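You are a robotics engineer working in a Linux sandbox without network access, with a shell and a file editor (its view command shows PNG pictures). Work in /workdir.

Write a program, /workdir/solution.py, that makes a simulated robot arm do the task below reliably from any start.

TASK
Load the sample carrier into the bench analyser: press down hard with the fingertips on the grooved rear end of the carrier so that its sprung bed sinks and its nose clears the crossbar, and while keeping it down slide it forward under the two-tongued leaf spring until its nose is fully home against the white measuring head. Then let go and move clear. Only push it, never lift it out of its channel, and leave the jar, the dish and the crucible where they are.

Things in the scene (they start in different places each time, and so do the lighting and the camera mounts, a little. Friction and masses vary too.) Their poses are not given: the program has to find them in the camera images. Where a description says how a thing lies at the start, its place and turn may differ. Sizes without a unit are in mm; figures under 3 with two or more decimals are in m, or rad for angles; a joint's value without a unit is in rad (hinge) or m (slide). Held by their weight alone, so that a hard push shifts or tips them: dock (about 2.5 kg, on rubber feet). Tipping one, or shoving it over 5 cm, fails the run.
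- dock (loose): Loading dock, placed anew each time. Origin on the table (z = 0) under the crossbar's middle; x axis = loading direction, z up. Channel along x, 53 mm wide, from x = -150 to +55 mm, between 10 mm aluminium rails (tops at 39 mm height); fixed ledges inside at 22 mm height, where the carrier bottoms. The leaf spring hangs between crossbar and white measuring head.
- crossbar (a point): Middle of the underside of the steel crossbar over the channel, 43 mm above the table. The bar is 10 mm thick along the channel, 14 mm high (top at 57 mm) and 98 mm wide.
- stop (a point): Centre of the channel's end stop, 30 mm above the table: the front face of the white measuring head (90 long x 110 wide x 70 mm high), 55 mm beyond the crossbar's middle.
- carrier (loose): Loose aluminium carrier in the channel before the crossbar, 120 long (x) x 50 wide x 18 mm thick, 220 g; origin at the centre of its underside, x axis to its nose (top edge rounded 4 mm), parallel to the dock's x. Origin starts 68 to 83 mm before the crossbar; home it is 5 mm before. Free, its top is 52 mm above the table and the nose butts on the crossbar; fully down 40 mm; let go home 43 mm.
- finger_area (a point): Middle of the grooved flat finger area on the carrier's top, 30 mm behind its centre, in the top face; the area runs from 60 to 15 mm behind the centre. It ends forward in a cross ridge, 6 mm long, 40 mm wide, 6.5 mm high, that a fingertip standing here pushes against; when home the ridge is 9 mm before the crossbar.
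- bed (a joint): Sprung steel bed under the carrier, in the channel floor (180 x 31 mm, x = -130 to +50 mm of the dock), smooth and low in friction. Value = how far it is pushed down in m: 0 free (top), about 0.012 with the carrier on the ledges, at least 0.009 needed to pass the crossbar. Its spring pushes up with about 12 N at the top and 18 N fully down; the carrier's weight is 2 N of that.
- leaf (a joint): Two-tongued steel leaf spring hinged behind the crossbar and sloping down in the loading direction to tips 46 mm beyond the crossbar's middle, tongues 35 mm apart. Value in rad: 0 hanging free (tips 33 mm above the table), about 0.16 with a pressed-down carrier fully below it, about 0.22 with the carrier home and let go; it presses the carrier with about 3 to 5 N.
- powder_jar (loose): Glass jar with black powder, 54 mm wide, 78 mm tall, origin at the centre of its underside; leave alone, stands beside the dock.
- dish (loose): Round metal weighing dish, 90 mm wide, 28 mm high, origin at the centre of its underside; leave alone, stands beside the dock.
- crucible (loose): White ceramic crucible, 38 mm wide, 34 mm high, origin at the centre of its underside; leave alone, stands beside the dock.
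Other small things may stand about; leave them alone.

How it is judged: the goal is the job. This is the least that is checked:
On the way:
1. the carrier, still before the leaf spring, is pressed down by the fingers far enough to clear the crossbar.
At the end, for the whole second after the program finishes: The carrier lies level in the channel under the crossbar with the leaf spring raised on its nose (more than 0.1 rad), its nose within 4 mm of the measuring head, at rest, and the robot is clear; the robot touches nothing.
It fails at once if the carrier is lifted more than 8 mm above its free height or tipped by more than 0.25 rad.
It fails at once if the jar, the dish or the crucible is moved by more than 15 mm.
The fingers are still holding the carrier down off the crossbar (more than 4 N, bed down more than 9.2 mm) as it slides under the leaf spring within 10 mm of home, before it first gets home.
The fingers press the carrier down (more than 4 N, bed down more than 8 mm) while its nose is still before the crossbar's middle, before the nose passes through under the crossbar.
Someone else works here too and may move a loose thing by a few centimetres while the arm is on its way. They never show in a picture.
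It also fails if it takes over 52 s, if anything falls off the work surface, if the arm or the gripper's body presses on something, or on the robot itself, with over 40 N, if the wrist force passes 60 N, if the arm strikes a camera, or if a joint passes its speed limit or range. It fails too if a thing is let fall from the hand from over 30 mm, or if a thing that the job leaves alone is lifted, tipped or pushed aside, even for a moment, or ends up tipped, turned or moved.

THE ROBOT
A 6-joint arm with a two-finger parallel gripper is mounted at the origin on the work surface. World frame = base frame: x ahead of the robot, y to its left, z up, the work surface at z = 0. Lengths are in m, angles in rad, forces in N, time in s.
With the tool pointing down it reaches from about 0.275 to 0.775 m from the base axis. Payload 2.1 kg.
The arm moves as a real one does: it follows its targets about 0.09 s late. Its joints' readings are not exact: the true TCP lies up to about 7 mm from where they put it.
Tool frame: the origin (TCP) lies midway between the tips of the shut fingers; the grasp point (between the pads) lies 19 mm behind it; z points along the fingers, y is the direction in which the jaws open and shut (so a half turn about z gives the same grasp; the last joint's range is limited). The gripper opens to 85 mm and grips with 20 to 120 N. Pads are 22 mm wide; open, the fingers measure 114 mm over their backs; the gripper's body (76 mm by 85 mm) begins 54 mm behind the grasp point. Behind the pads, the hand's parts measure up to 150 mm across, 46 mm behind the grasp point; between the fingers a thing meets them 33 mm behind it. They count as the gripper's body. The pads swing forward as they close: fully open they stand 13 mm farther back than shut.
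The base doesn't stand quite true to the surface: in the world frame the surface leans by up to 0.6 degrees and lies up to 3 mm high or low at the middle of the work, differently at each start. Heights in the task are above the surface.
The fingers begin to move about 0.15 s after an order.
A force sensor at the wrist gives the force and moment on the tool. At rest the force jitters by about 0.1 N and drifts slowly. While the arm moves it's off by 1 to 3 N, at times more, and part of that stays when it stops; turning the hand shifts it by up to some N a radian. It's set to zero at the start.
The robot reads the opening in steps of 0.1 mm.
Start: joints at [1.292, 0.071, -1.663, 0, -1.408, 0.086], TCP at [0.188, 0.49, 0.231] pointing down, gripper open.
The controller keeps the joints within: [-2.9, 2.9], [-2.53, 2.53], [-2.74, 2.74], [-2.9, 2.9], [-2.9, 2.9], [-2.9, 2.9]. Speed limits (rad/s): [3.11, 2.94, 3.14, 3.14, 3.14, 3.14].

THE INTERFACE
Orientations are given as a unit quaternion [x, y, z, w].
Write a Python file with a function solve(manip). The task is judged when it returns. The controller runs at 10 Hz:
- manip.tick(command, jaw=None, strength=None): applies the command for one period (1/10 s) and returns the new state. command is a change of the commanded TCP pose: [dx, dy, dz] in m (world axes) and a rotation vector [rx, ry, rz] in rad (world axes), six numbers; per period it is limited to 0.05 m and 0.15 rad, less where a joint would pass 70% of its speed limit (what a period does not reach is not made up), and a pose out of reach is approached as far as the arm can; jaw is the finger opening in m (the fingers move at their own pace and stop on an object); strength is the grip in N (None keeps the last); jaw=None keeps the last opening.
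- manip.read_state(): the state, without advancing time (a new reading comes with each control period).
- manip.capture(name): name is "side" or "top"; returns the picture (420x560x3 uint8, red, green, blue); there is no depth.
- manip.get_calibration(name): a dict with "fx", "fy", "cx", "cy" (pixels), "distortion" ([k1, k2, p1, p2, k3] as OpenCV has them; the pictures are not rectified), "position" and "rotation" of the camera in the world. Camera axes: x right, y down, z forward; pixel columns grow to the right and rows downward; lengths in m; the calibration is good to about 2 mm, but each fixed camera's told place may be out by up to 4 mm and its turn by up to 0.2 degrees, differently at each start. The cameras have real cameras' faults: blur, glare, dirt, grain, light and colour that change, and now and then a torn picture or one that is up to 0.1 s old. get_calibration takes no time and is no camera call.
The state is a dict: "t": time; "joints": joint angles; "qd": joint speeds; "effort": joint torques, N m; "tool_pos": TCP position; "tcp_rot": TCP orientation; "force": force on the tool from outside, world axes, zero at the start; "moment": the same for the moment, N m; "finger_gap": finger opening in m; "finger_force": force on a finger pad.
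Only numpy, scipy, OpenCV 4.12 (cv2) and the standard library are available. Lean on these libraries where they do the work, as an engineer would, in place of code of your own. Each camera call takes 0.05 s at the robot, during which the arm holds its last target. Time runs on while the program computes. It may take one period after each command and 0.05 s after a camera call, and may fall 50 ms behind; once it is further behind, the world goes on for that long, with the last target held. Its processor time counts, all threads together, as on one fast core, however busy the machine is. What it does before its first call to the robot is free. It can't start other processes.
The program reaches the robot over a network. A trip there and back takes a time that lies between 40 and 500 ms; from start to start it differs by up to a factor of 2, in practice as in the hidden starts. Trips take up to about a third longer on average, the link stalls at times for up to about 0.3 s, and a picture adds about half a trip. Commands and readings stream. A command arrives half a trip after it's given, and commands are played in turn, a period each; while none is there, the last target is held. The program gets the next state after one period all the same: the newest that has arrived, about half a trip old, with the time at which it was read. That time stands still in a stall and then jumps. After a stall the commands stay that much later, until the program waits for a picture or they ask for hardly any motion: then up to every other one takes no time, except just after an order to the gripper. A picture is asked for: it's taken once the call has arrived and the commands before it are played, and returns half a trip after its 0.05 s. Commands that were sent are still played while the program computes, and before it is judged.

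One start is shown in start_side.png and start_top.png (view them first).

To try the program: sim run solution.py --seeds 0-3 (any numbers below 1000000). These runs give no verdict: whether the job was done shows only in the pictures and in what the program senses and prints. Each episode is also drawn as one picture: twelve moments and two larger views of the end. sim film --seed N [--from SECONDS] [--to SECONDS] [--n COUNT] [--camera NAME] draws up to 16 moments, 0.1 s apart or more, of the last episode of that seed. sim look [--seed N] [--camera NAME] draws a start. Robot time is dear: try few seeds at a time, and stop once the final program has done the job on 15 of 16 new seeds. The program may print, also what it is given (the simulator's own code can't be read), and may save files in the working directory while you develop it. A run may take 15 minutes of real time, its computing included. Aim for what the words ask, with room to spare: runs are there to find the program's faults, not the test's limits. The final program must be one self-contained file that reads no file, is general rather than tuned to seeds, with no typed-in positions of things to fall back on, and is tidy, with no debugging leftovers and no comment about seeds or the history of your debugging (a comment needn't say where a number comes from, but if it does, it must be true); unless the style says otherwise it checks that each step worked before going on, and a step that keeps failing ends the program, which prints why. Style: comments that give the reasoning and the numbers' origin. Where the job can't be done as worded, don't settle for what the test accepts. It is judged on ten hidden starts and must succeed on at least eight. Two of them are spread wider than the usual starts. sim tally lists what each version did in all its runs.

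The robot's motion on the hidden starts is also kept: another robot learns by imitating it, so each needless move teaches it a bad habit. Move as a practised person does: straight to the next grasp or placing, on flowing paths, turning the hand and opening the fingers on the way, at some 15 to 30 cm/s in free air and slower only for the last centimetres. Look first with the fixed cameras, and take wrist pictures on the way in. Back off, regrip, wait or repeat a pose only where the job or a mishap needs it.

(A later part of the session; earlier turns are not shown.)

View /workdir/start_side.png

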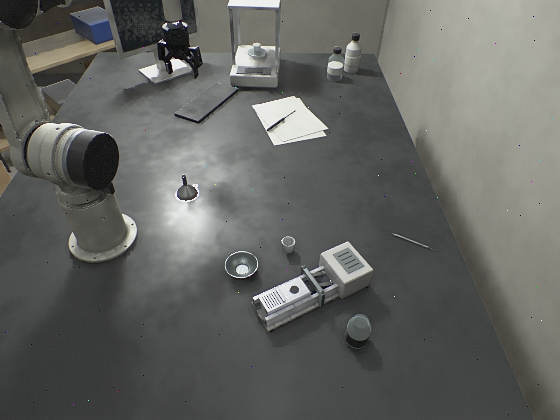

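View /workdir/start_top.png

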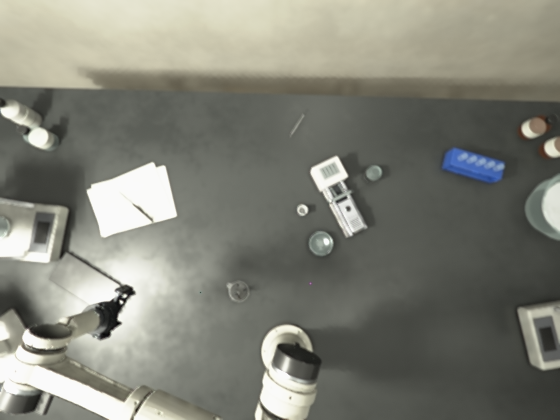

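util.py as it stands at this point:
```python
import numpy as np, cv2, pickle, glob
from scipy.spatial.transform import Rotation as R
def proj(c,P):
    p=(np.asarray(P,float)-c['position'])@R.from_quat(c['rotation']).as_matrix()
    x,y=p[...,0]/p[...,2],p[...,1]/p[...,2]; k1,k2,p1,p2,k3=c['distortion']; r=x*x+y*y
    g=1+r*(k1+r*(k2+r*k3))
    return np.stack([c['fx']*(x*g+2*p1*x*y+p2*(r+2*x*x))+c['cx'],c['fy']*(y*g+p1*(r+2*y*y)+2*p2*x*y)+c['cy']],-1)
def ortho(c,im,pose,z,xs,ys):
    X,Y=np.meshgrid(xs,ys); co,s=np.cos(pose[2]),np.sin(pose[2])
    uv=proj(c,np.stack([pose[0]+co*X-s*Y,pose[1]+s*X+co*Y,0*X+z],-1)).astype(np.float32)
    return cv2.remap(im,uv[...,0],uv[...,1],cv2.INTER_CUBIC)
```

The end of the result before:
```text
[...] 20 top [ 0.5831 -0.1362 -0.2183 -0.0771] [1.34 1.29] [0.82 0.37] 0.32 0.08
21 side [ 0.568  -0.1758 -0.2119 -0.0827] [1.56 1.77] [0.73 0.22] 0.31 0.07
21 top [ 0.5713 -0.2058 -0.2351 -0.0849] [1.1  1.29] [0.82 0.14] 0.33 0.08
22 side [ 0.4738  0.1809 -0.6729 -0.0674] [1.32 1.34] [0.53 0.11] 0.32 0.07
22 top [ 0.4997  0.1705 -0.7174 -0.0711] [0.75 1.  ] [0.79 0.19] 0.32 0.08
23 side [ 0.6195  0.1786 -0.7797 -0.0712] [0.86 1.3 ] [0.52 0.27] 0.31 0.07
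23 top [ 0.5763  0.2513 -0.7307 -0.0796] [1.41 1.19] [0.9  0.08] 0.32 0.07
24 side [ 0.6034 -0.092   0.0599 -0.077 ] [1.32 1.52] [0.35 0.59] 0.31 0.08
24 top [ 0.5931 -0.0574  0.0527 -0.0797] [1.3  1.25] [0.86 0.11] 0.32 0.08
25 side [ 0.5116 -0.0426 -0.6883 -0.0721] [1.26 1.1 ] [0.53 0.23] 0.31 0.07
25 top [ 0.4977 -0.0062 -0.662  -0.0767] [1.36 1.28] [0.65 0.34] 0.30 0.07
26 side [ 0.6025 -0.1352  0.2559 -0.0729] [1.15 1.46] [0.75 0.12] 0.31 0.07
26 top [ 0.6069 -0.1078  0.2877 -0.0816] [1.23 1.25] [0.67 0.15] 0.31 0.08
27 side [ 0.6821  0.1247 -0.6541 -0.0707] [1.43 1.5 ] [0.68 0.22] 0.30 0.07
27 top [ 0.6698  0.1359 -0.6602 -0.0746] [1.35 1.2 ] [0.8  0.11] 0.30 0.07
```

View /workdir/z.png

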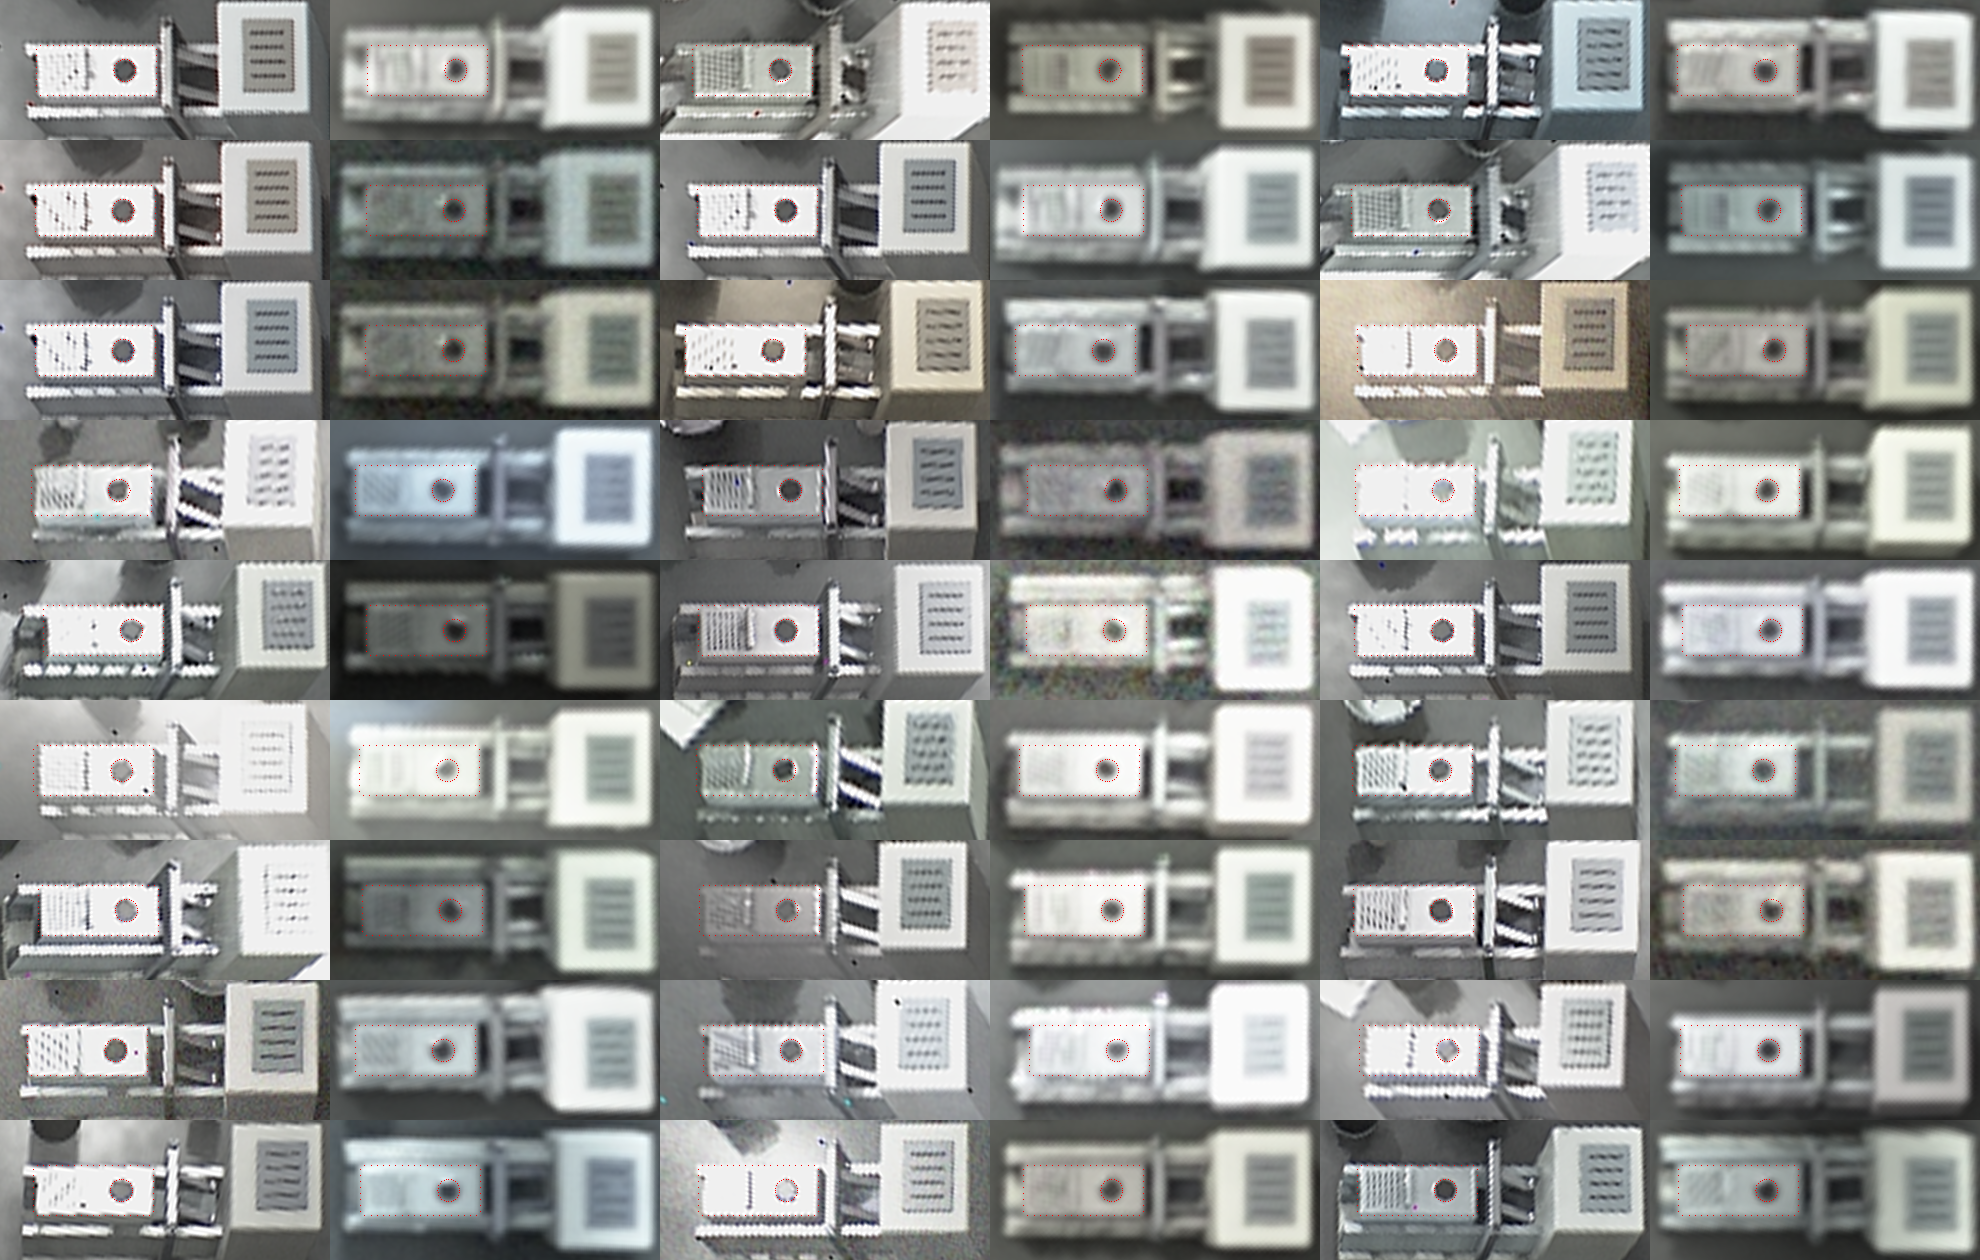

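```bash
cd /workdir; mkdir -p logs; cat > rec.py <<'E'

import pickle as _pk, os as _os, time as _tm
_solve = solve
class _Rec:
    def __init__(s,m): s.m=m; s.log=[]; s.ims=[]; s.cmd=np.array(m.read_state()['tool_pos'],float)
    def tick(s,c,**k):
        st=s.m.tick(c,**k); s.cmd=s.cmd+np.asarray(c[:3]); s.log.append((s.cmd.copy(),st)); return st
    def capture(s,n):
        im=s.m.capture(n); s.ims.append((n,len(s.log),im)); return im
    def __getattr__(s,n): return getattr(s.m,n)
def solve(manip):
    r=_Rec(manip)
    try: _solve(r)
    finally:
        name='/workdir/logs/%d_%d.pkl'%(_tm.time()%1e5,_os.getpid()); print('log',name)
        _pk.dump(dict(log=r.log,ims=r.ims,cal={n:manip.get_calibration(n) for n in('side','top')}),open(name,'wb'))
E
cat > exp_body.py <<'E'

def solve(m):
    cal={n:m.get_calibration(n) for n in('side','top')}
    ds=[]
    for n in('top','side'):
        g=m.capture(n).astype(np.float32).mean(2)
        h,y=head_candidates(g,cal[n],(.6,0),(.3,.45),1)[0]
        ds.append(fit_dock(g,cal[n],h,y,TOP_FREE,np.arange(-.092,-.06,.005))[0])
    print(ds)
    d=Dock(*(np.array(ds[0])*.65+np.array(ds[1])*.35)); ax=np.r_[turn(d.yaw)[:,0],0]
    st=m.read_state(); cmd=np.array(st['tool_pos']); 
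    rv=(Rotation.from_euler('z',d.yaw)*Rotation.from_euler('x',np.pi)*Rotation.from_quat(st['tcp_rot']).inv()).as_rotvec()
    def go(p,n,rv=np.zeros(3),jaw=None):
        nonlocal cmd,st
        s=np.linspace(0,1,n+1); s=np.diff(3*s**2-2*s**3); dp=p-cmd
        for k in s: st=m.tick([*(dp*k),*(rv*k)],jaw=jaw,strength=120)
        cmd=np.array(p)
    def step(dp):
        nonlocal cmd,st
        st=m.tick([*dp,0,0,0]); cmd=cmd+dp
    p=np.array([d.x,d.y,.095])+ax*(d.slide-.038)
    go(p,30,rv,0.0); m.capture('side'); m.capture('top')
    for _ in range(4): step(np.zeros(3))
    f0=np.array(st['force']); go(p-[0,0,.03],6)
    while st['force'][2]-f0[2]<24 and cmd[2]>.02: step(np.array([0,0,-.0005]))
    for _ in range(8): step(np.zeros(3))
    m.capture('side')
    for i in range(130):
        step(ax*(.0015 if i<38 else .0005))
        if -(st['force']-f0)@ax>17: break
    for _ in range(8): step(np.zeros(3))
    m.capture('side')
    go(cmd-ax*.003,4); go(cmd+[0,0,.1],12); m.capture('side')
E
cat vis.py exp_body.py rec.py > exp.py; sim run exp.py --seeds 3
cat > show.py <<'E'
import sys,pickle,numpy as np
from scipy.spatial.transform import Rotation as R
d=pickle.load(open(sys.argv[1],'rb'));L=d['log']
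M=R.from_quat(L[-1][1]['tcp_rot']).as_matrix();y=np.arctan2(M[1,0],M[0,0]);B=R.from_euler('z',y).as_matrix()
o=L[int(np.argmin([c[2] for c,s in L]))][0]*[1,1,0]
np.set_printoptions(precision=1,suppress=True,floatmode='fixed',linewidth=200,sign=' ')
caps=[i for n,i,im in d['ims']]
for i,(c,s) in enumerate(L):
    if i in caps: print('--- picture')
    if i>=int(sys.argv[2]): print(i,'%.2f'%s['t'],(c-o)@B*1e3,(s['tool_pos']-o)@B*1e3,s['force']@B,s['moment']@B*10,'%.1f'%(s['finger_gap']*1e3))
E
python show.py $(ls -t logs/*|head -1) 0
```

```text
seed 3: ran (25.97 s, 0.28 s of it while the program computed)
  peaks (forces smoothed over 0.04 s; joint_speed as a share of its limit): {'wrist_N': 54.56, 'joint_speed': 0.26}
  printed:
    [Dock(x=np.float64(0.5598438694973971), y=np.float64(-0.046551677330928305), yaw=np.float64(0.13939053267476842), slide=np.float64(-0.08289388379762128)), Dock(x=np.float64(0.5592741527364107), y=np.float64(-0.04974336302518931), yaw=np.float64(0.14458609483118234), slide=np.float64(-0.08206217237781985))]
    log /workdir/logs/17757_4671.pkl
seed 3 drawn, picture: /workdir/pics/film_5_3.png
1 run
--- picture
0 0.89 [-171.4  582.9  230.6] [-171.9  584.8  231.0] [-0.1 -0.0 -0.1] [-0.0  0.1 -0.1] 85.3
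1 0.99 [-169.8  577.3  229.3] [-171.9  584.8  231.0] [ 0.0 -0.2 -0.1] [-0.0  0.1 -0.0] 85.3
2 1.09 [-167.1  568.4  227.2] [-171.9  584.2  231.1] [-0.0  0.0 -0.2] [ 0.0  0.0  0.1] 85.3
3 1.19 [-163.6  556.3  224.4] [-170.9  580.7  230.0] [-0.4  0.0 -0.4] [ 0.2  0.1 -0.0] 76.5
4 1.29 [-159.2  541.4  221.0] [-168.8  573.5  228.3] [-0.1  0.3 -0.4] [ 0.2  0.1 -0.1] 62.7
5 1.39 [-154.1  523.9  216.9] [-165.5  563.0  226.0] [-0.4  0.3  0.4] [ 0.1  0.1 -0.0] 47.9
6 1.49 [-148.2  504.1  212.3] [-161.5  549.5  223.1] [ 0.1  0.3 -0.9] [ 0.2  0.1  0.0] 32.2
7 1.59 [-141.8  482.2  207.2] [-156.7  533.5  219.5] [-0.6 -0.6  0.6] [ 0.2  0.0  0.1] 16.2
8 1.69 [-134.8  458.5  201.6] [-151.3  515.0  215.2] [ 1.0  0.6  0.6] [ 0.1  0.1 -0.0] 1.2
9 1.79 [-127.4  433.2  195.8] [-145.2  494.2  210.5] [ 0.4 -0.8  0.1] [-0.0 -0.0  0.0] 0.0
10 1.89 [-119.5  406.6  189.6] [-138.5  471.5  205.3] [ 0.3 -0.5 -1.5] [ 0.1  0.1 -0.0] 0.0
11 1.99 [-111.4  378.9  183.1] [-131.3  447.1  199.6] [ 0.1  0.5 -0.2] [ 0.1  0.0 -0.1] 0.0
12 2.09 [-103.1  350.5  176.5] [-123.7  421.3  193.7] [-0.4 -0.2  0.1] [-0.0  0.1  0.0] 0.0
13 2.19 [-94.6 321.6 169.8] [-115.7  394.3  187.4] [-0.2  0.4 -1.1] [-0.2  0.1  0.1] 0.0
14 2.29 [-86.0 292.4 163.0] [-107.5  366.4  181.0] [ 0.9 -0.2  0.0] [-0.0 -0.0 -0.1] 0.0
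15 2.39 [-77.4 263.2 156.2] [-99.0 337.8 174.4] [-1.1 -0.0  1.3] [-0.0  0.1 -0.1] 0.0
16 2.49 [-68.9 234.3 149.5] [-90.4 308.7 167.6] [-0.6 -0.7 -0.7] [ 0.1  0.0 -0.0] 0.0
17 2.59 [-60.5 205.8 142.9] [-81.8 279.6 160.9] [ 0.6 -0.6 -1.7] [ 0.0  0.1 -0.1] 0.0
18 2.69 [-52.4 178.2 136.4] [-73.2 250.5 154.2] [ 0.9 -0.4 -1.5] [-0.0 -0.0  0.0] 0.0
19 2.79 [-44.6 151.6 130.3] [-64.6 221.8 147.9] [ 0.2 -1.1 -0.1] [-0.1 -0.1 -0.1] 0.0
20 2.89 [-37.1 126.3 124.4] [-56.3 193.7 141.6] [-0.4 -0.1 -0.8] [-0.1 -0.0 -0.1] 0.0
21 2.99 [-30.2 102.6 118.8] [-49.1 166.2 134.5] [-0.3 -0.5 -0.6] [-0.1  0.0 -0.0] 0.0
22 3.09 [-23.7  80.7 113.7] [-41.7 140.1 128.3] [-1.8 -0.6 -0.6] [-0.1  0.1 -0.1] 0.0
23 3.19 [-17.9  60.8 109.1] [-34.6 115.5 122.5] [-0.6 -0.6 -0.9] [-0.2 -0.0 -0.1] 0.0
24 3.29 [-12.7  43.3 105.1] [-28.0  92.5 117.1] [-0.2 -0.9 -0.8] [-0.1  0.0 -0.1] 0.0
25 3.39 [ -8.4  28.4 101.6] [-21.9  71.5 112.2] [-0.6 -1.4 -0.4] [-0.1  0.0  0.0] 0.0
26 3.49 [-4.8 16.4 98.8] [-16.5  52.7 107.7] [-0.1 -0.9  0.0] [-0.1  0.1 -0.1] 0.0
27 3.59 [-2.2  7.5 96.7] [-11.8  36.3 103.8] [-0.1 -0.5  0.1] [-0.1  0.0 -0.1] 0.0
28 3.69 [-0.6  1.9 95.4] [ -7.8  22.7 100.6] [ 0.2 -0.5 -0.1] [-0.2  0.1 -0.1] 0.0
29 3.79 [  0.0   0.0  95.0] [-4.3 12.2 98.2] [ 0.4 -0.3 -0.3] [-0.2 -0.0 -0.0] 0.0
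--- picture
30 4.49 [  0.0   0.0  95.0] [  0.2   0.3  95.5] [-0.3 -0.5  0.0] [ 0.0  0.1  0.0] 0.0
31 4.59 [  0.0   0.0  95.0] [  0.2   0.3  95.4] [-0.3 -0.6  0.0] [-0.0  0.0 -0.1] 0.0
32 4.69 [  0.0   0.0  95.0] [  0.2   0.3  95.3] [-0.3 -0.4 -0.0] [ 0.0  0.2 -0.1] 0.0
33 4.79 [  0.0   0.0  95.0] [  0.1   0.3  95.3] [-0.4 -0.3 -0.1] [ 0.1  0.1 -0.0] 0.0
34 4.89 [  0.0   0.0  92.8] [  0.1   0.3  95.2] [-0.2 -0.3 -0.1] [-0.0  0.1 -0.1] 0.0
35 4.99 [  0.0   0.0  87.2] [  0.1   0.2  95.2] [-0.6 -0.3 -0.1] [ 0.0  0.2 -0.1] 0.0
36 5.09 [  0.0   0.0  80.0] [  0.8   0.1  94.6] [ 0.0 -0.8  0.2] [-0.1  0.0 -0.1] 0.0
37 5.19 [  0.0   0.0  72.8] [ 1.2 -0.0 91.0] [ 0.1 -0.4  0.4] [-0.1  0.0  0.0] 0.0
38 5.29 [  0.0   0.0  67.2] [  0.6   0.1  83.9] [ 0.3 -0.7 -0.5] [-0.0  0.2 -0.0] 0.0
39 5.39 [  0.0   0.0  65.0] [  0.1   0.2  76.1] [ 0.1 -0.6  0.0] [ 0.0 -0.1 -0.1] 0.0
40 5.49 [  0.0   0.0  64.5] [-0.2  0.2 69.6] [ 0.2 -0.8 -0.7] [-0.0  0.1 -0.1] 0.0
41 5.59 [  0.0   0.0  64.0] [-0.3  0.2 65.7] [ 0.1 -0.6 -0.5] [ 0.0  0.1 -0.1] 0.0
42 5.69 [  0.0   0.0  63.5] [-0.1  0.2 64.8] [ 0.0 -0.6 -0.3] [-0.1  0.1 -0.0] 0.0
43 5.79 [  0.0   0.0  63.0] [  0.3   0.1  64.7] [ 0.2 -0.6 -0.1] [-0.1 -0.0  0.0] 0.0
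44 5.89 [  0.0   0.0  62.5] [  0.3   0.1  64.3] [ 0.1 -0.4 -0.3] [-0.1  0.1 -0.1] 0.0
45 5.99 [  0.0   0.0  62.0] [  0.2   0.1  63.7] [-0.1 -0.5 -0.2] [-0.0  0.0 -0.0] 0.0
46 6.09 [  0.0   0.0  61.5] [  0.2   0.1  63.1] [ 0.0 -0.4 -0.1] [-0.1  0.1 -0.1] 0.0
47 6.19 [  0.0   0.0  61.0] [  0.1   0.1  62.5] [ 0.3 -0.4  0.1] [ 0.1 -0.1 -0.0] 0.0
48 6.29 [  0.0   0.0  60.5] [  0.1   0.1  62.0] [ 0.1 -0.5  0.0] [ 0.0  0.0  0.0] 0.0
49 6.39 [  0.0   0.0  60.0] [  0.1   0.1  61.5] [ 0.1 -0.4 -0.2] [ 0.0  0.1 -0.1] 0.0
50 6.49 [  0.0   0.0  59.5] [  0.1   0.1  61.0] [ 0.1 -0.6 -0.0] [-0.1 -0.0 -0.0] 0.0
51 6.59 [  0.0   0.0  59.0] [  0.1   0.1  60.5] [ 0.2 -0.4  0.2] [ 0.1  0.0  0.0] 0.0
52 6.69 [  0.0   0.0  58.5] [  0.1   0.1  60.0] [-0.1 -0.3  0.0] [-0.0 -0.0 -0.0] 0.0
53 6.79 [  0.0   0.0  58.0] [  0.1   0.1  59.5] [ 0.0 -0.4 -0.0] [-0.0  0.0 -0.1] 0.0
54 6.89 [  0.0   0.0  57.5] [  0.1   0.1  59.0] [-0.0 -0.6 -0.2] [-0.1  0.1  0.1] 0.0
55 6.99 [  0.0   0.0  57.0] [  0.1   0.1  58.5] [ 0.0 -0.7 -0.2] [ 0.0  0.0 -0.0] 0.0
56 7.09 [  0.0   0.0  56.5] [  0.1   0.1  58.0] [ 0.0 -0.8  0.0] [-0.1  0.1 -0.0] 0.0
57 7.19 [  0.0   0.0  56.0] [  0.1   0.1  57.5] [-0.2 -0.7 -0.2] [-0.1  0.0  0.0] 0.0
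58 7.29 [  0.0   0.0  55.5] [  0.1   0.1  57.0] [-0.3 -0.9 -0.3] [-0.0  0.1 -0.1] 0.0
59 7.39 [  0.0   0.0  55.0] [  0.1   0.1  56.5] [-0.2 -0.7 -0.2] [-0.0  0.2 -0.1] 0.0
60 7.49 [  0.0   0.0  54.5] [  0.1   0.1  56.0] [-0.2 -0.9 -0.3] [ 0.1 -0.0  0.0] 0.0
61 7.59 [  0.0   0.0  54.0] [  0.1   0.1  55.5] [-0.1 -0.9 -0.3] [-0.0  0.0 -0.0] 0.0
62 7.69 [  0.0   0.0  53.5] [  0.1   0.1  55.0] [-0.1 -0.7 -0.3] [-0.1 -0.0 -0.0] 0.0
63 7.79 [  0.0   0.0  53.0] [  0.1   0.1  54.5] [-0.1 -0.7 -0.3] [-0.1  0.2 -0.1] 0.0
64 7.89 [  0.0   0.0  52.5] [  0.1   0.1  54.0] [-0.1 -0.6 -0.2] [-0.1  0.0 -0.0] 0.0
65 7.99 [  0.0   0.0  52.0] [  0.1   0.1  53.5] [-0.1 -0.6 -0.2] [ 0.0  0.1 -0.1] 0.0
66 8.09 [  0.0   0.0  51.5] [  0.1   0.1  53.0] [-0.0 -0.7 -0.1] [-0.0  0.1 -0.0] 0.0
67 8.19 [  0.0   0.0  51.0] [  0.1   0.1  52.5] [-0.1 -1.0 -0.3] [-0.2  0.1  0.0] 0.0
68 8.29 [  0.0   0.0  50.5] [  0.1   0.1  52.0] [-0.1 -0.6 -0.2] [-0.1  0.2 -0.1] 0.0
69 8.39 [  0.0   0.0  50.0] [  0.1   0.1  51.5] [-0.1 -1.0 -0.1] [-0.1  0.1 -0.1] 0.0
70 8.49 [  0.0   0.0  49.5] [  0.1   0.2  51.0] [-0.2 -0.7 -0.5] [-0.0  0.2 -0.0] 0.0
71 8.59 [  0.0   0.0  49.0] [  0.1   0.1  50.5] [ 0.1 -0.6 -0.5] [-0.1  0.1 -0.1] 0.0
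72 8.69 [  0.0   0.0  48.5] [  0.1   0.1  50.0] [-0.0 -0.4 -0.3] [-0.1  0.1  0.0] 0.0
73 8.79 [  0.0   0.0  48.0] [  0.1   0.1  49.5] [ 0.0 -0.4 -0.3] [-0.1  0.1 -0.1] 0.0
74 8.89 [  0.0   0.0  47.5] [  0.1   0.1  49.0] [ 0.1 -0.5 -0.4] [-0.0  0.1  0.0] 0.0
75 8.99 [  0.0   0.0  47.0] [  0.1   0.1  48.5] [ 0.2 -0.5 -0.3] [ 0.0  0.1  0.0] 0.0
76 9.09 [  0.0   0.0  46.5] [  0.1   0.1  47.9] [-0.1 -0.5 -0.3] [ 0.0  0.0 -0.0] 0.0
77 9.19 [  0.0   0.0  46.0] [  0.1   0.1  47.5] [-0.1 -0.6 -0.2] [-0.0 -0.0 -0.1] 0.0
78 9.29 [  0.0   0.0  45.5] [  0.1   0.1  47.0] [-0.3 -0.6 -0.1] [-0.0  0.0  0.0] 0.0
79 9.39 [  0.0   0.0  45.0] [  0.1   0.1  46.5] [-0.3 -0.6 -0.4] [-0.0  0.2 -0.1] 0.0
80 9.49 [  0.0   0.0  44.5] [  0.1   0.1  46.0] [-0.2 -0.7 -0.2] [-0.0  0.0 -0.1] 0.0
81 9.59 [  0.0   0.0  44.0] [  0.1   0.1  45.5] [-0.3 -0.7  0.0] [ 0.0  0.1 -0.0] 0.0
82 9.69 [  0.0   0.0  43.5] [  0.1   0.1  45.0] [-0.2 -0.6  0.7] [ 0.0  0.2 -0.1] 0.0
83 9.79 [  0.0   0.0  43.0] [  0.1   0.1  44.7] [-2.2 -0.3  8.0] [ 0.5  3.7 -0.1] 0.0
84 9.89 [  0.0   0.0  42.5] [  0.2   0.1  44.5] [-2.7 -0.6  8.2] [ 0.3  4.9 -0.1] 0.0
85 9.99 [  0.0   0.0  42.0] [  0.3   0.1  44.1] [-2.8 -0.5  8.2] [ 0.4  4.8 -0.1] 0.0
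86 10.09 [  0.0   0.0  41.5] [  0.3   0.1  43.6] [-2.7 -0.3  8.6] [ 0.4  4.9 -0.0] 0.0
87 10.19 [  0.0   0.0  41.0] [  0.3   0.1  43.1] [-2.8 -0.3  8.8] [ 0.5  5.0  0.1] 0.0
88 10.29 [  0.0   0.0  40.5] [  0.3   0.1  42.6] [-2.8 -0.7  9.0] [ 0.6  5.2 -0.0] 0.0
89 10.39 [  0.0   0.0  40.0] [  0.3   0.1  42.1] [-3.1 -0.3  9.1] [ 0.7  5.3  0.1] 0.0
90 10.49 [  0.0   0.0  39.5] [  0.3   0.1  41.6] [-3.6 -0.3  9.6] [ 0.8  5.5  0.0] 0.0
91 10.59 [  0.0   0.0  39.0] [  0.3   0.1  41.1] [-3.4 -0.1  9.6] [ 0.8  5.6  0.1] 0.0
92 10.69 [  0.0   0.0  38.5] [  0.3   0.1  40.6] [-3.3 -0.2  9.9] [ 0.9  5.8  0.1] 0.0
93 10.79 [  0.0   0.0  38.0] [  0.3   0.1  40.2] [-3.5  0.0 10.0] [ 1.0  5.9  0.0] 0.0
94 10.89 [  0.0   0.0  37.5] [  0.3   0.1  39.7] [-3.4 -0.1 10.3] [ 1.0  6.2 -0.1] 0.0
95 10.99 [  0.0   0.0  37.0] [  0.3   0.1  39.2] [-3.4 -0.0 10.6] [ 1.1  6.3  0.1] 0.0
96 11.09 [  0.0   0.0  36.5] [  0.3   0.1  38.7] [-3.6 -0.0 10.7] [ 1.2  6.5 -0.1] 0.0
97 11.19 [  0.0   0.0  36.0] [  0.3   0.1  38.2] [-3.5  0.3 11.2] [ 1.2  6.5  0.1] 0.0
98 11.29 [  0.0   0.0  35.5] [  0.3   0.1  37.7] [-3.9  0.1 11.2] [ 1.5  6.8  0.0] 0.0
99 11.39 [  0.0   0.0  35.0] [  0.3   0.1  37.2] [-3.9 -0.0 11.5] [ 1.4  7.0 -0.0] 0.0
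100 11.49 [  0.0   0.0  34.5] [  0.4   0.1  36.8] [-3.8 -0.3 11.6] [ 0.7  6.5  0.0] 0.0
101 11.59 [  0.0   0.0  34.0] [  0.4   0.1  36.3] [-3.9 -0.2 11.8] [ 0.8  6.6  0.0] 0.0
102 11.69 [  0.0   0.0  33.5] [  0.4   0.1  35.8] [-3.8 -0.0 12.0] [ 0.8  6.7  0.0] 0.0
103 11.79 [  0.0   0.0  33.0] [  0.4   0.1  35.3] [-4.0 -0.2 12.4] [ 1.0  6.8  0.0] 0.0
104 11.89 [  0.0   0.0  32.5] [  0.5   0.1  34.9] [-3.7 -0.1 12.5] [ 0.8  6.9  0.0] 0.0
105 11.99 [  0.0   0.0  32.0] [  0.5   0.1  34.4] [-3.7 -0.0 12.8] [ 1.0  7.0  0.1] 0.0
106 12.09 [  0.0   0.0  31.5] [  0.5   0.1  33.9] [-3.9 -0.1 13.1] [ 1.0  7.0  0.0] 0.0
107 12.19 [  0.0   0.0  31.0] [  0.5   0.1  33.4] [-3.9 -0.1 13.5] [ 1.1  7.1  0.1] 0.0
108 12.29 [  0.0   0.0  30.5] [  0.5   0.1  32.9] [-3.9  0.0 13.8] [ 1.1  7.3  0.1] 0.0
109 12.39 [  0.0   0.0  30.0] [  0.5   0.0  32.8] [-5.9  1.1 24.5] [  3.2  11.0   0.0] 0.0
110 12.49 [  0.0   0.0  30.0] [  0.5   0.0  32.7] [-7.8  2.2 32.0] [  5.6  14.6   0.1] 0.0
111 12.59 [  0.0   0.0  30.0] [ 0.5 -0.0 32.6] [-9.9  3.6 39.9] [  8.0  18.2   0.2] 0.0
112 12.69 [  0.0   0.0  30.0] [ 0.7 -0.1 32.6] [-9.7  2.7 39.9] [  6.3  17.9   0.2] 0.0
113 12.79 [  0.0   0.0  30.0] [ 0.8 -0.2 32.6] [-9.8  2.6 40.0] [  6.3  17.9   0.1] 0.0
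114 12.89 [  0.0   0.0  30.0] [ 0.8 -0.1 32.6] [-9.8  2.5 39.8] [  6.5  17.9   0.2] 0.0
115 12.99 [  0.0   0.0  30.0] [ 0.8 -0.2 32.6] [-9.8  2.6 39.8] [  6.4  17.9   0.2] 0.0
116 13.09 [  0.0   0.0  30.0] [ 0.8 -0.2 32.6] [-9.8  2.6 39.9] [  6.4  17.9   0.2] 0.0
117 13.19 [  0.0   0.0  30.0] [ 0.8 -0.1 32.6] [-9.9  2.5 39.8] [  6.4  17.9   0.3] 0.0
--- picture
118 13.59 [ 1.5 -0.0 30.0] [ 0.8 -0.2 32.6] [-9.8  2.6 39.8] [  6.4  17.9   0.2] 0.0
119 13.69 [ 3.0 -0.0 30.0] [ 0.8 -0.1 32.6] [-10.0   2.6  39.9] [  6.4  18.2   0.2] 0.0
120 13.79 [ 4.5 -0.0 30.0] [ 1.4 -0.4 32.7] [-10.1   0.8  38.1] [  3.1  17.9   0.4] 0.0
121 13.89 [ 6.0 -0.0 30.0] [ 2.9 -0.7 32.6] [-10.2   0.2  39.0] [  1.8  18.5   0.5] 0.0
122 13.99 [ 7.5 -0.0 30.0] [ 4.5 -0.9 32.7] [-10.3  -0.2  39.4] [  0.7  18.7   0.4] 0.0
123 14.09 [ 9.0 -0.0 30.0] [ 6.1 -1.0 32.7] [-10.6  -0.2  39.0] [  0.3  18.8   0.4] 0.0
124 14.19 [10.5 -0.0 30.0] [ 7.7 -1.0 32.7] [-10.2  -0.5  39.0] [  0.1  18.8   0.2] 0.0
125 14.29 [12.0 -0.0 30.0] [ 9.3 -1.0 32.7] [-10.0  -0.6  38.7] [-0.0 18.7  0.1] 0.0
126 14.39 [13.5 -0.0 30.0] [10.8 -1.1 32.7] [-10.3  -0.9  39.0] [-0.2 18.8  0.2] 0.0
127 14.49 [15.0 -0.0 30.0] [12.3 -1.1 32.7] [-10.1  -0.5  38.8] [-0.1 18.8  0.2] 0.0
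128 14.59 [16.5 -0.0 30.0] [13.8 -1.1 32.7] [-10.5  -0.7  38.9] [-0.4 18.9  0.1] 0.0
129 14.69 [18.0 -0.0 30.0] [15.3 -1.1 32.7] [-10.5  -0.6  38.5] [-0.4 18.9  0.2] 0.0
130 14.79 [19.5 -0.0 30.0] [16.8 -1.1 32.7] [-10.4  -0.7  38.6] [-0.3 18.8  0.2] 0.0
131 14.89 [21.0 -0.0 30.0] [18.3 -1.1 32.7] [-10.4  -0.7  38.8] [-0.4 18.7  0.2] 0.0
132 14.99 [22.5 -0.0 30.0] [19.8 -1.1 32.7] [-10.3  -0.8  38.5] [-0.4 18.6  0.1] 0.0
133 15.09 [24.0 -0.0 30.0] [21.3 -1.1 32.7] [-10.4  -1.1  38.4] [-0.4 18.8  0.1] 0.0
134 15.19 [25.5 -0.0 30.0] [22.8 -1.1 32.7] [-9.8 -0.8 38.7] [-0.5 18.6  0.1] 0.0
135 15.29 [27.0 -0.0 30.0] [24.3 -1.1 32.7] [-10.3  -0.9  38.7] [-0.4 18.6  0.1] 0.0
136 15.39 [28.5 -0.0 30.0] [25.8 -1.1 32.8] [-9.9 -0.7 38.5] [-0.3 18.5  0.1] 0.0
137 15.49 [30.0 -0.0 30.0] [27.3 -1.1 32.8] [-10.0  -0.9  38.2] [-0.4 18.6  0.3] 0.0
138 15.59 [31.5 -0.0 30.0] [28.8 -1.1 32.8] [-10.2  -0.9  38.2] [-0.4 18.4  0.2] 0.0
139 15.69 [33.0 -0.0 30.0] [30.3 -1.1 32.8] [-9.6 -0.8 38.3] [-0.3 18.5  0.3] 0.0
140 15.79 [34.5 -0.0 30.0] [31.8 -1.1 32.8] [-9.6 -0.8 38.3] [-0.4 18.5  0.2] 0.0
141 15.89 [36.0 -0.0 30.0] [33.3 -1.1 32.8] [-9.9 -1.0 38.2] [-0.4 18.4  0.1] 0.0
142 15.99 [37.5 -0.0 30.0] [34.8 -1.1 32.8] [-9.9 -1.1 38.0] [-0.4 18.4  0.2] 0.0
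143 16.09 [39.0 -0.0 30.0] [36.3 -1.1 32.8] [-10.3  -0.8  37.6] [-0.3 18.4  0.1] 0.0
144 16.19 [40.5 -0.0 30.0] [37.8 -1.1 32.8] [-10.0  -1.0  38.1] [-0.4 18.5  0.1] 0.0
145 16.29 [42.0 -0.0 30.0] [39.3 -1.1 32.8] [-10.1  -0.8  38.3] [-0.4 18.4  0.2] 0.0
146 16.39 [43.5 -0.0 30.0] [40.8 -1.1 32.8] [-10.2  -1.0  38.1] [-0.4 18.3  0.3] 0.0
147 16.49 [45.0 -0.0 30.0] [42.3 -1.1 32.8] [-10.1  -0.8  37.7] [-0.4 18.3  0.1] 0.0
148 16.59 [46.5 -0.0 30.0] [43.8 -1.1 32.8] [-10.1  -0.5  37.6] [-0.3 18.3  0.1] 0.0
149 16.69 [48.0 -0.0 30.0] [45.3 -1.1 32.8] [-10.2  -1.0  37.6] [-0.4 18.3  0.2] 0.0
150 16.79 [49.5 -0.0 30.0] [46.8 -1.1 32.8] [-10.1  -0.7  37.5] [-0.3 18.4  0.1] 0.0
151 16.89 [51.0 -0.0 30.0] [48.3 -1.1 32.9] [-10.2  -0.5  37.3] [-0.4 18.2  0.1] 0.0
152 16.99 [52.5 -0.0 30.0] [49.8 -1.1 32.9] [-9.8 -0.7 37.6] [-0.2 18.2  0.2] 0.0
153 17.09 [54.0 -0.0 30.0] [51.3 -1.1 32.9] [-9.6 -0.5 37.8] [-0.3 18.2  0.2] 0.0
154 17.19 [55.5 -0.0 30.0] [52.8 -1.1 32.9] [-9.5 -0.5 37.6] [-0.3 18.2  0.2] 0.0
155 17.29 [57.0 -0.0 30.0] [54.3 -1.1 32.9] [-9.9 -0.8 37.4] [-0.2 19.0  0.1] 0.0
156 17.39 [57.5 -0.0 30.0] [55.1 -1.1 32.8] [-14.1  -0.5  41.3] [-0.1 25.9  0.2] 0.0
157 17.49 [58.0 -0.0 30.0] [56.6 -1.1 32.9] [-13.7  -0.2  40.6] [  0.4  25.8   0.1] 0.0
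158 17.59 [58.5 -0.0 30.0] [57.6 -1.1 32.9] [-13.8  -0.3  41.7] [  0.4  26.0   0.2] 0.0
159 17.69 [59.0 -0.0 30.0] [58.1 -1.1 32.9] [-13.7  -0.5  41.0] [  0.3  25.7   0.1] 0.0
160 17.79 [59.5 -0.0 30.0] [58.6 -1.1 32.9] [-13.5  -0.2  40.6] [  0.4  25.6   0.1] 0.0
161 17.89 [60.0 -0.0 30.0] [59.1 -1.1 32.9] [-13.6  -0.3  40.6] [  0.4  25.6   0.2] 0.0
162 17.99 [60.5 -0.0 30.0] [59.6 -1.1 32.9] [-13.5  -0.2  40.6] [  0.4  25.5   0.0] 0.0
163 18.09 [61.0 -0.0 30.0] [60.1 -1.1 32.9] [-13.6  -0.2  40.7] [  0.4  25.5   0.1] 0.0
164 18.19 [61.5 -0.0 30.0] [60.6 -1.1 32.9] [-13.3  -0.8  40.5] [  0.4  25.4   0.0] 0.0
165 18.29 [62.0 -0.0 30.0] [61.1 -1.1 32.9] [-13.2  -0.3  40.7] [  0.4  25.4   0.1] 0.0
166 18.39 [62.5 -0.0 30.0] [61.6 -1.1 32.9] [-13.4  -0.8  40.6] [  0.4  25.3   0.0] 0.0
167 18.49 [63.0 -0.0 30.0] [62.1 -1.1 32.9] [-13.3  -0.7  40.5] [  0.5  25.4   0.1] 0.0
168 18.59 [63.5 -0.0 30.0] [62.6 -1.1 32.9] [-13.3  -0.5  40.4] [  0.5  25.4   0.2] 0.0
169 18.69 [64.0 -0.0 30.0] [63.1 -1.1 32.9] [-13.5  -0.1  40.1] [  0.6  25.4   0.2] 0.0
170 18.79 [64.5 -0.0 30.0] [63.6 -1.1 32.9] [-13.3  -0.1  40.2] [  0.5  25.3   0.1] 0.0
171 18.89 [65.0 -0.0 30.0] [64.1 -1.1 32.9] [-13.3  -0.2  40.2] [  0.7  25.2   0.2] 0.0
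172 18.99 [65.5 -0.0 30.0] [64.6 -1.1 32.9] [-13.3  -0.2  40.2] [  0.6  25.1   0.2] 0.0
173 19.09 [66.0 -0.0 30.0] [65.1 -1.1 32.9] [-13.4  -0.3  40.1] [  0.8  25.1   0.2] 0.0
174 19.19 [66.5 -0.0 30.0] [65.6 -1.1 32.9] [-13.5  -0.3  40.1] [  0.8  25.1   0.1] 0.0
175 19.29 [67.0 -0.0 30.0] [66.1 -1.1 32.9] [-13.5  -0.4  40.2] [  0.7  25.1   0.1] 0.0
176 19.39 [67.5 -0.0 30.0] [66.6 -1.1 32.9] [-13.4  -0.4  40.2] [  0.7  25.0   0.1] 0.0
177 19.49 [68.0 -0.0 30.0] [67.1 -1.1 32.9] [-13.4  -0.4  40.1] [  0.8  24.9   0.2] 0.0
178 19.59 [68.5 -0.0 30.0] [67.6 -1.1 32.9] [-13.2  -0.4  40.1] [  0.7  24.9   0.1] 0.0
179 19.69 [69.0 -0.0 30.0] [68.1 -1.1 32.9] [-13.1  -0.3  40.1] [  0.8  24.8   0.1] 0.0
180 19.79 [69.5 -0.0 30.0] [68.6 -1.1 32.9] [-13.1  -0.5  40.1] [  0.8  24.8   0.2] 0.0
181 19.89 [70.0 -0.0 30.0] [69.1 -1.1 32.9] [-13.0  -0.2  40.1] [  0.8  24.7   0.2] 0.0
182 19.99 [70.5 -0.0 30.0] [69.6 -1.1 32.9] [-13.0   0.2  40.1] [  0.9  24.6   0.1] 0.0
183 20.09 [71.0 -0.0 30.0] [70.1 -1.1 32.9] [-13.3   0.1  40.0] [  0.9  24.7   0.1] 0.0
184 20.19 [71.5 -0.0 30.0] [70.6 -1.1 32.9] [-13.2  -0.1  39.9] [  0.9  24.5   0.2] 0.0
185 20.29 [72.0 -0.0 30.0] [71.2 -1.1 32.9] [-13.2  -0.0  39.4] [  1.0  24.1   0.1] 0.0
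186 20.39 [72.5 -0.0 30.0] [71.7 -1.1 32.9] [-12.9  -0.1  39.2] [  1.1  23.6   0.1] 0.0
187 20.49 [73.0 -0.0 30.0] [72.3 -1.1 32.9] [-12.5  -0.1  39.1] [  1.0  23.1   0.2] 0.0
188 20.59 [73.5 -0.0 30.0] [72.8 -1.1 32.9] [-12.1  -0.0  38.7] [  0.9  22.9   0.2] 0.0
189 20.69 [74.0 -0.0 30.0] [73.3 -1.1 32.9] [-12.1  -0.1  38.6] [  1.1  22.4   0.1] 0.0
190 20.79 [74.5 -0.0 30.0] [73.8 -1.1 32.9] [-11.9  -0.2  38.3] [  1.1  22.0   0.1] 0.0
191 20.89 [75.0 -0.0 30.0] [74.3 -1.1 32.9] [-11.9  -0.1  38.7] [  1.1  22.3   0.2] 0.0
192 20.99 [75.5 -0.0 30.0] [74.8 -1.1 32.9] [-12.0   0.1  38.5] [  1.0  22.4   0.2] 0.0
193 21.09 [76.0 -0.0 30.0] [75.3 -1.1 33.0] [-12.1  -0.2  38.4] [  1.1  22.3   0.1] 0.0
194 21.19 [76.5 -0.0 30.0] [75.8 -1.1 33.0] [-11.9   0.2  38.5] [  1.1  22.3   0.1] 0.0
195 21.29 [77.0 -0.0 30.0] [76.3 -1.1 33.0] [-12.2  -0.1  38.8] [  1.2  22.3   0.1] 0.0
196 21.39 [77.5 -0.0 30.0] [76.8 -1.1 33.0] [-11.9  -0.2  38.7] [  1.1  22.6   0.1] 0.0
197 21.49 [78.0 -0.0 30.0] [76.9 -1.1 32.9] [-15.0  -0.5  41.4] [  0.4  28.4   0.0] 0.0
198 21.59 [78.5 -0.0 30.0] [76.9 -1.1 32.9] [-17.8  -0.6  43.4] [  0.4  33.3   0.1] 0.0
199 21.69 [78.5 -0.0 30.0] [76.9 -1.1 32.9] [-20.1  -0.2  45.6] [  0.9  38.1   0.2] 0.0
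200 21.79 [78.5 -0.0 30.0] [77.0 -1.1 32.9] [-22.6  -0.0  47.8] [  1.2  42.9   0.1] 0.0
201 21.89 [78.5 -0.0 30.0] [77.0 -1.1 32.9] [-23.5   0.1  49.2] [  1.6  45.1   0.0] 0.0
202 21.99 [78.5 -0.0 30.0] [77.0 -1.1 32.9] [-23.6   0.2  48.9] [  1.6  45.0   0.2] 0.0
203 22.09 [78.5 -0.0 30.0] [77.0 -1.1 32.9] [-23.7   0.1  48.9] [  1.7  45.0   0.1] 0.0
204 22.19 [78.5 -0.0 30.0] [77.0 -1.1 32.9] [-23.7   0.3  49.1] [  1.6  44.9   0.1] 0.0
205 22.29 [78.5 -0.0 30.0] [77.0 -1.1 32.9] [-23.8   0.1  49.1] [  1.5  45.0   0.2] 0.0
206 22.39 [78.5 -0.0 30.0] [77.0 -1.1 32.9] [-23.6   0.2  49.0] [  1.5  45.0   0.1] 0.0
--- picture
207 22.80 [78.0 -0.0 30.0] [77.0 -1.1 32.9] [-23.5   0.1  49.1] [  1.5  45.0   0.1] 0.0
208 22.90 [77.0 -0.0 30.0] [77.0 -1.1 32.9] [-23.6   0.2  49.1] [  1.6  45.0   0.1] 0.0
209 23.00 [76.0 -0.0 30.0] [77.0 -1.1 32.9] [-23.7   0.1  49.0] [  1.6  45.0   0.2] 0.0
210 23.10 [75.5 -0.0 30.0] [76.9 -1.1 32.9] [-18.7  -0.4  46.3] [  0.1  35.3   0.1] 0.0
211 23.20 [75.5 -0.0 32.0] [76.9 -1.1 32.9] [-13.1  -1.2  40.8] [-1.5 25.1  0.1] 0.0
212 23.30 [75.5 -0.0 37.4] [76.8 -1.0 33.0] [-9.2 -1.9 36.7] [-2.6 18.1  0.0] 0.0
213 23.40 [75.5 -0.0 45.6] [76.7 -1.0 33.2] [-2.1 -3.4 15.6] [-5.2  4.3 -0.0] 0.0
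214 23.50 [75.5 -0.0 55.9] [76.5 -0.8 34.9] [ 3.7 -2.3  6.6] [-2.8 -6.3 -0.0] -0.0
215 23.60 [75.5 -0.0 67.6] [74.3 -0.1 40.2] [ 0.2 -0.7 -1.0] [-0.0  0.2 -0.0] 0.0
216 23.70 [75.5 -0.0 80.0] [74.4 -0.1 49.8] [-0.1 -0.7 -0.5] [-0.0  0.0 -0.0] 0.0
217 23.80 [75.5 -0.0 92.4] [75.2 -0.0 61.9] [ 0.4 -0.1 -0.8] [-0.1  0.1 -0.1] 0.0
218 23.90 [ 75.5  -0.0 104.1] [ 75.6   0.0  74.6] [ 0.5 -0.1 -0.0] [-0.0  0.0 -0.1] 0.0
219 24.00 [ 75.5  -0.0 114.4] [ 75.7   0.1  87.2] [ 0.4 -0.5 -0.6] [-0.1 -0.0 -0.1] 0.0
220 24.10 [ 75.5  -0.0 122.6] [ 75.8   0.1  99.2] [ 0.3 -0.1 -0.3] [-0.0  0.1 -0.1] 0.0
221 24.20 [ 75.5  -0.0 128.0] [  75.8    0.1  110.1] [ 0.3 -0.6 -0.3] [-0.1 -0.1  0.0] 0.0
222 24.30 [ 75.5  -0.0 130.0] [  75.8    0.1  119.3] [-0.0 -0.3 -0.2] [ 0.1  0.0 -0.1] 0.0
```

View /workdir/pics/film_5_3.png

```bash
cd /workdir; cat > crops.py <<'E'
from util import *; import sys
rows=[]
for f in sys.argv[1:]:
    d=pickle.load(open(f,'rb'));L=d['log'];o=L[int(np.argmin([c[2] for c,s in L]))][0]
    r=[]
    for n,i,im in d['ims']:
        u,v=proj(d['cal'][n],o+[.04,0,.03]).astype(int)
        im=im[...,::-1].copy()
        t=cv2.resize(cv2.getRectSubPix(im,(140,140),(float(u),float(v))),None,fx=3,fy=3,interpolation=cv2.INTER_CUBIC)
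        if i: 
            q=(proj(d['cal'][n],L[i-1][0])-[u,v])*3+209.5; cv2.circle(t,tuple(q.astype(int).tolist()),2,(0,0,255),-1)
        r.append(t)
    r+=[r[0]*0]*(-len(r)%4)
    rows+=[np.hstack(r[i:i+4]) for i in range(0,len(r),4)]
cv2.imwrite('z.png',np.vstack(rows))
E
python crops.py logs/*
```

View /workdir/z.png

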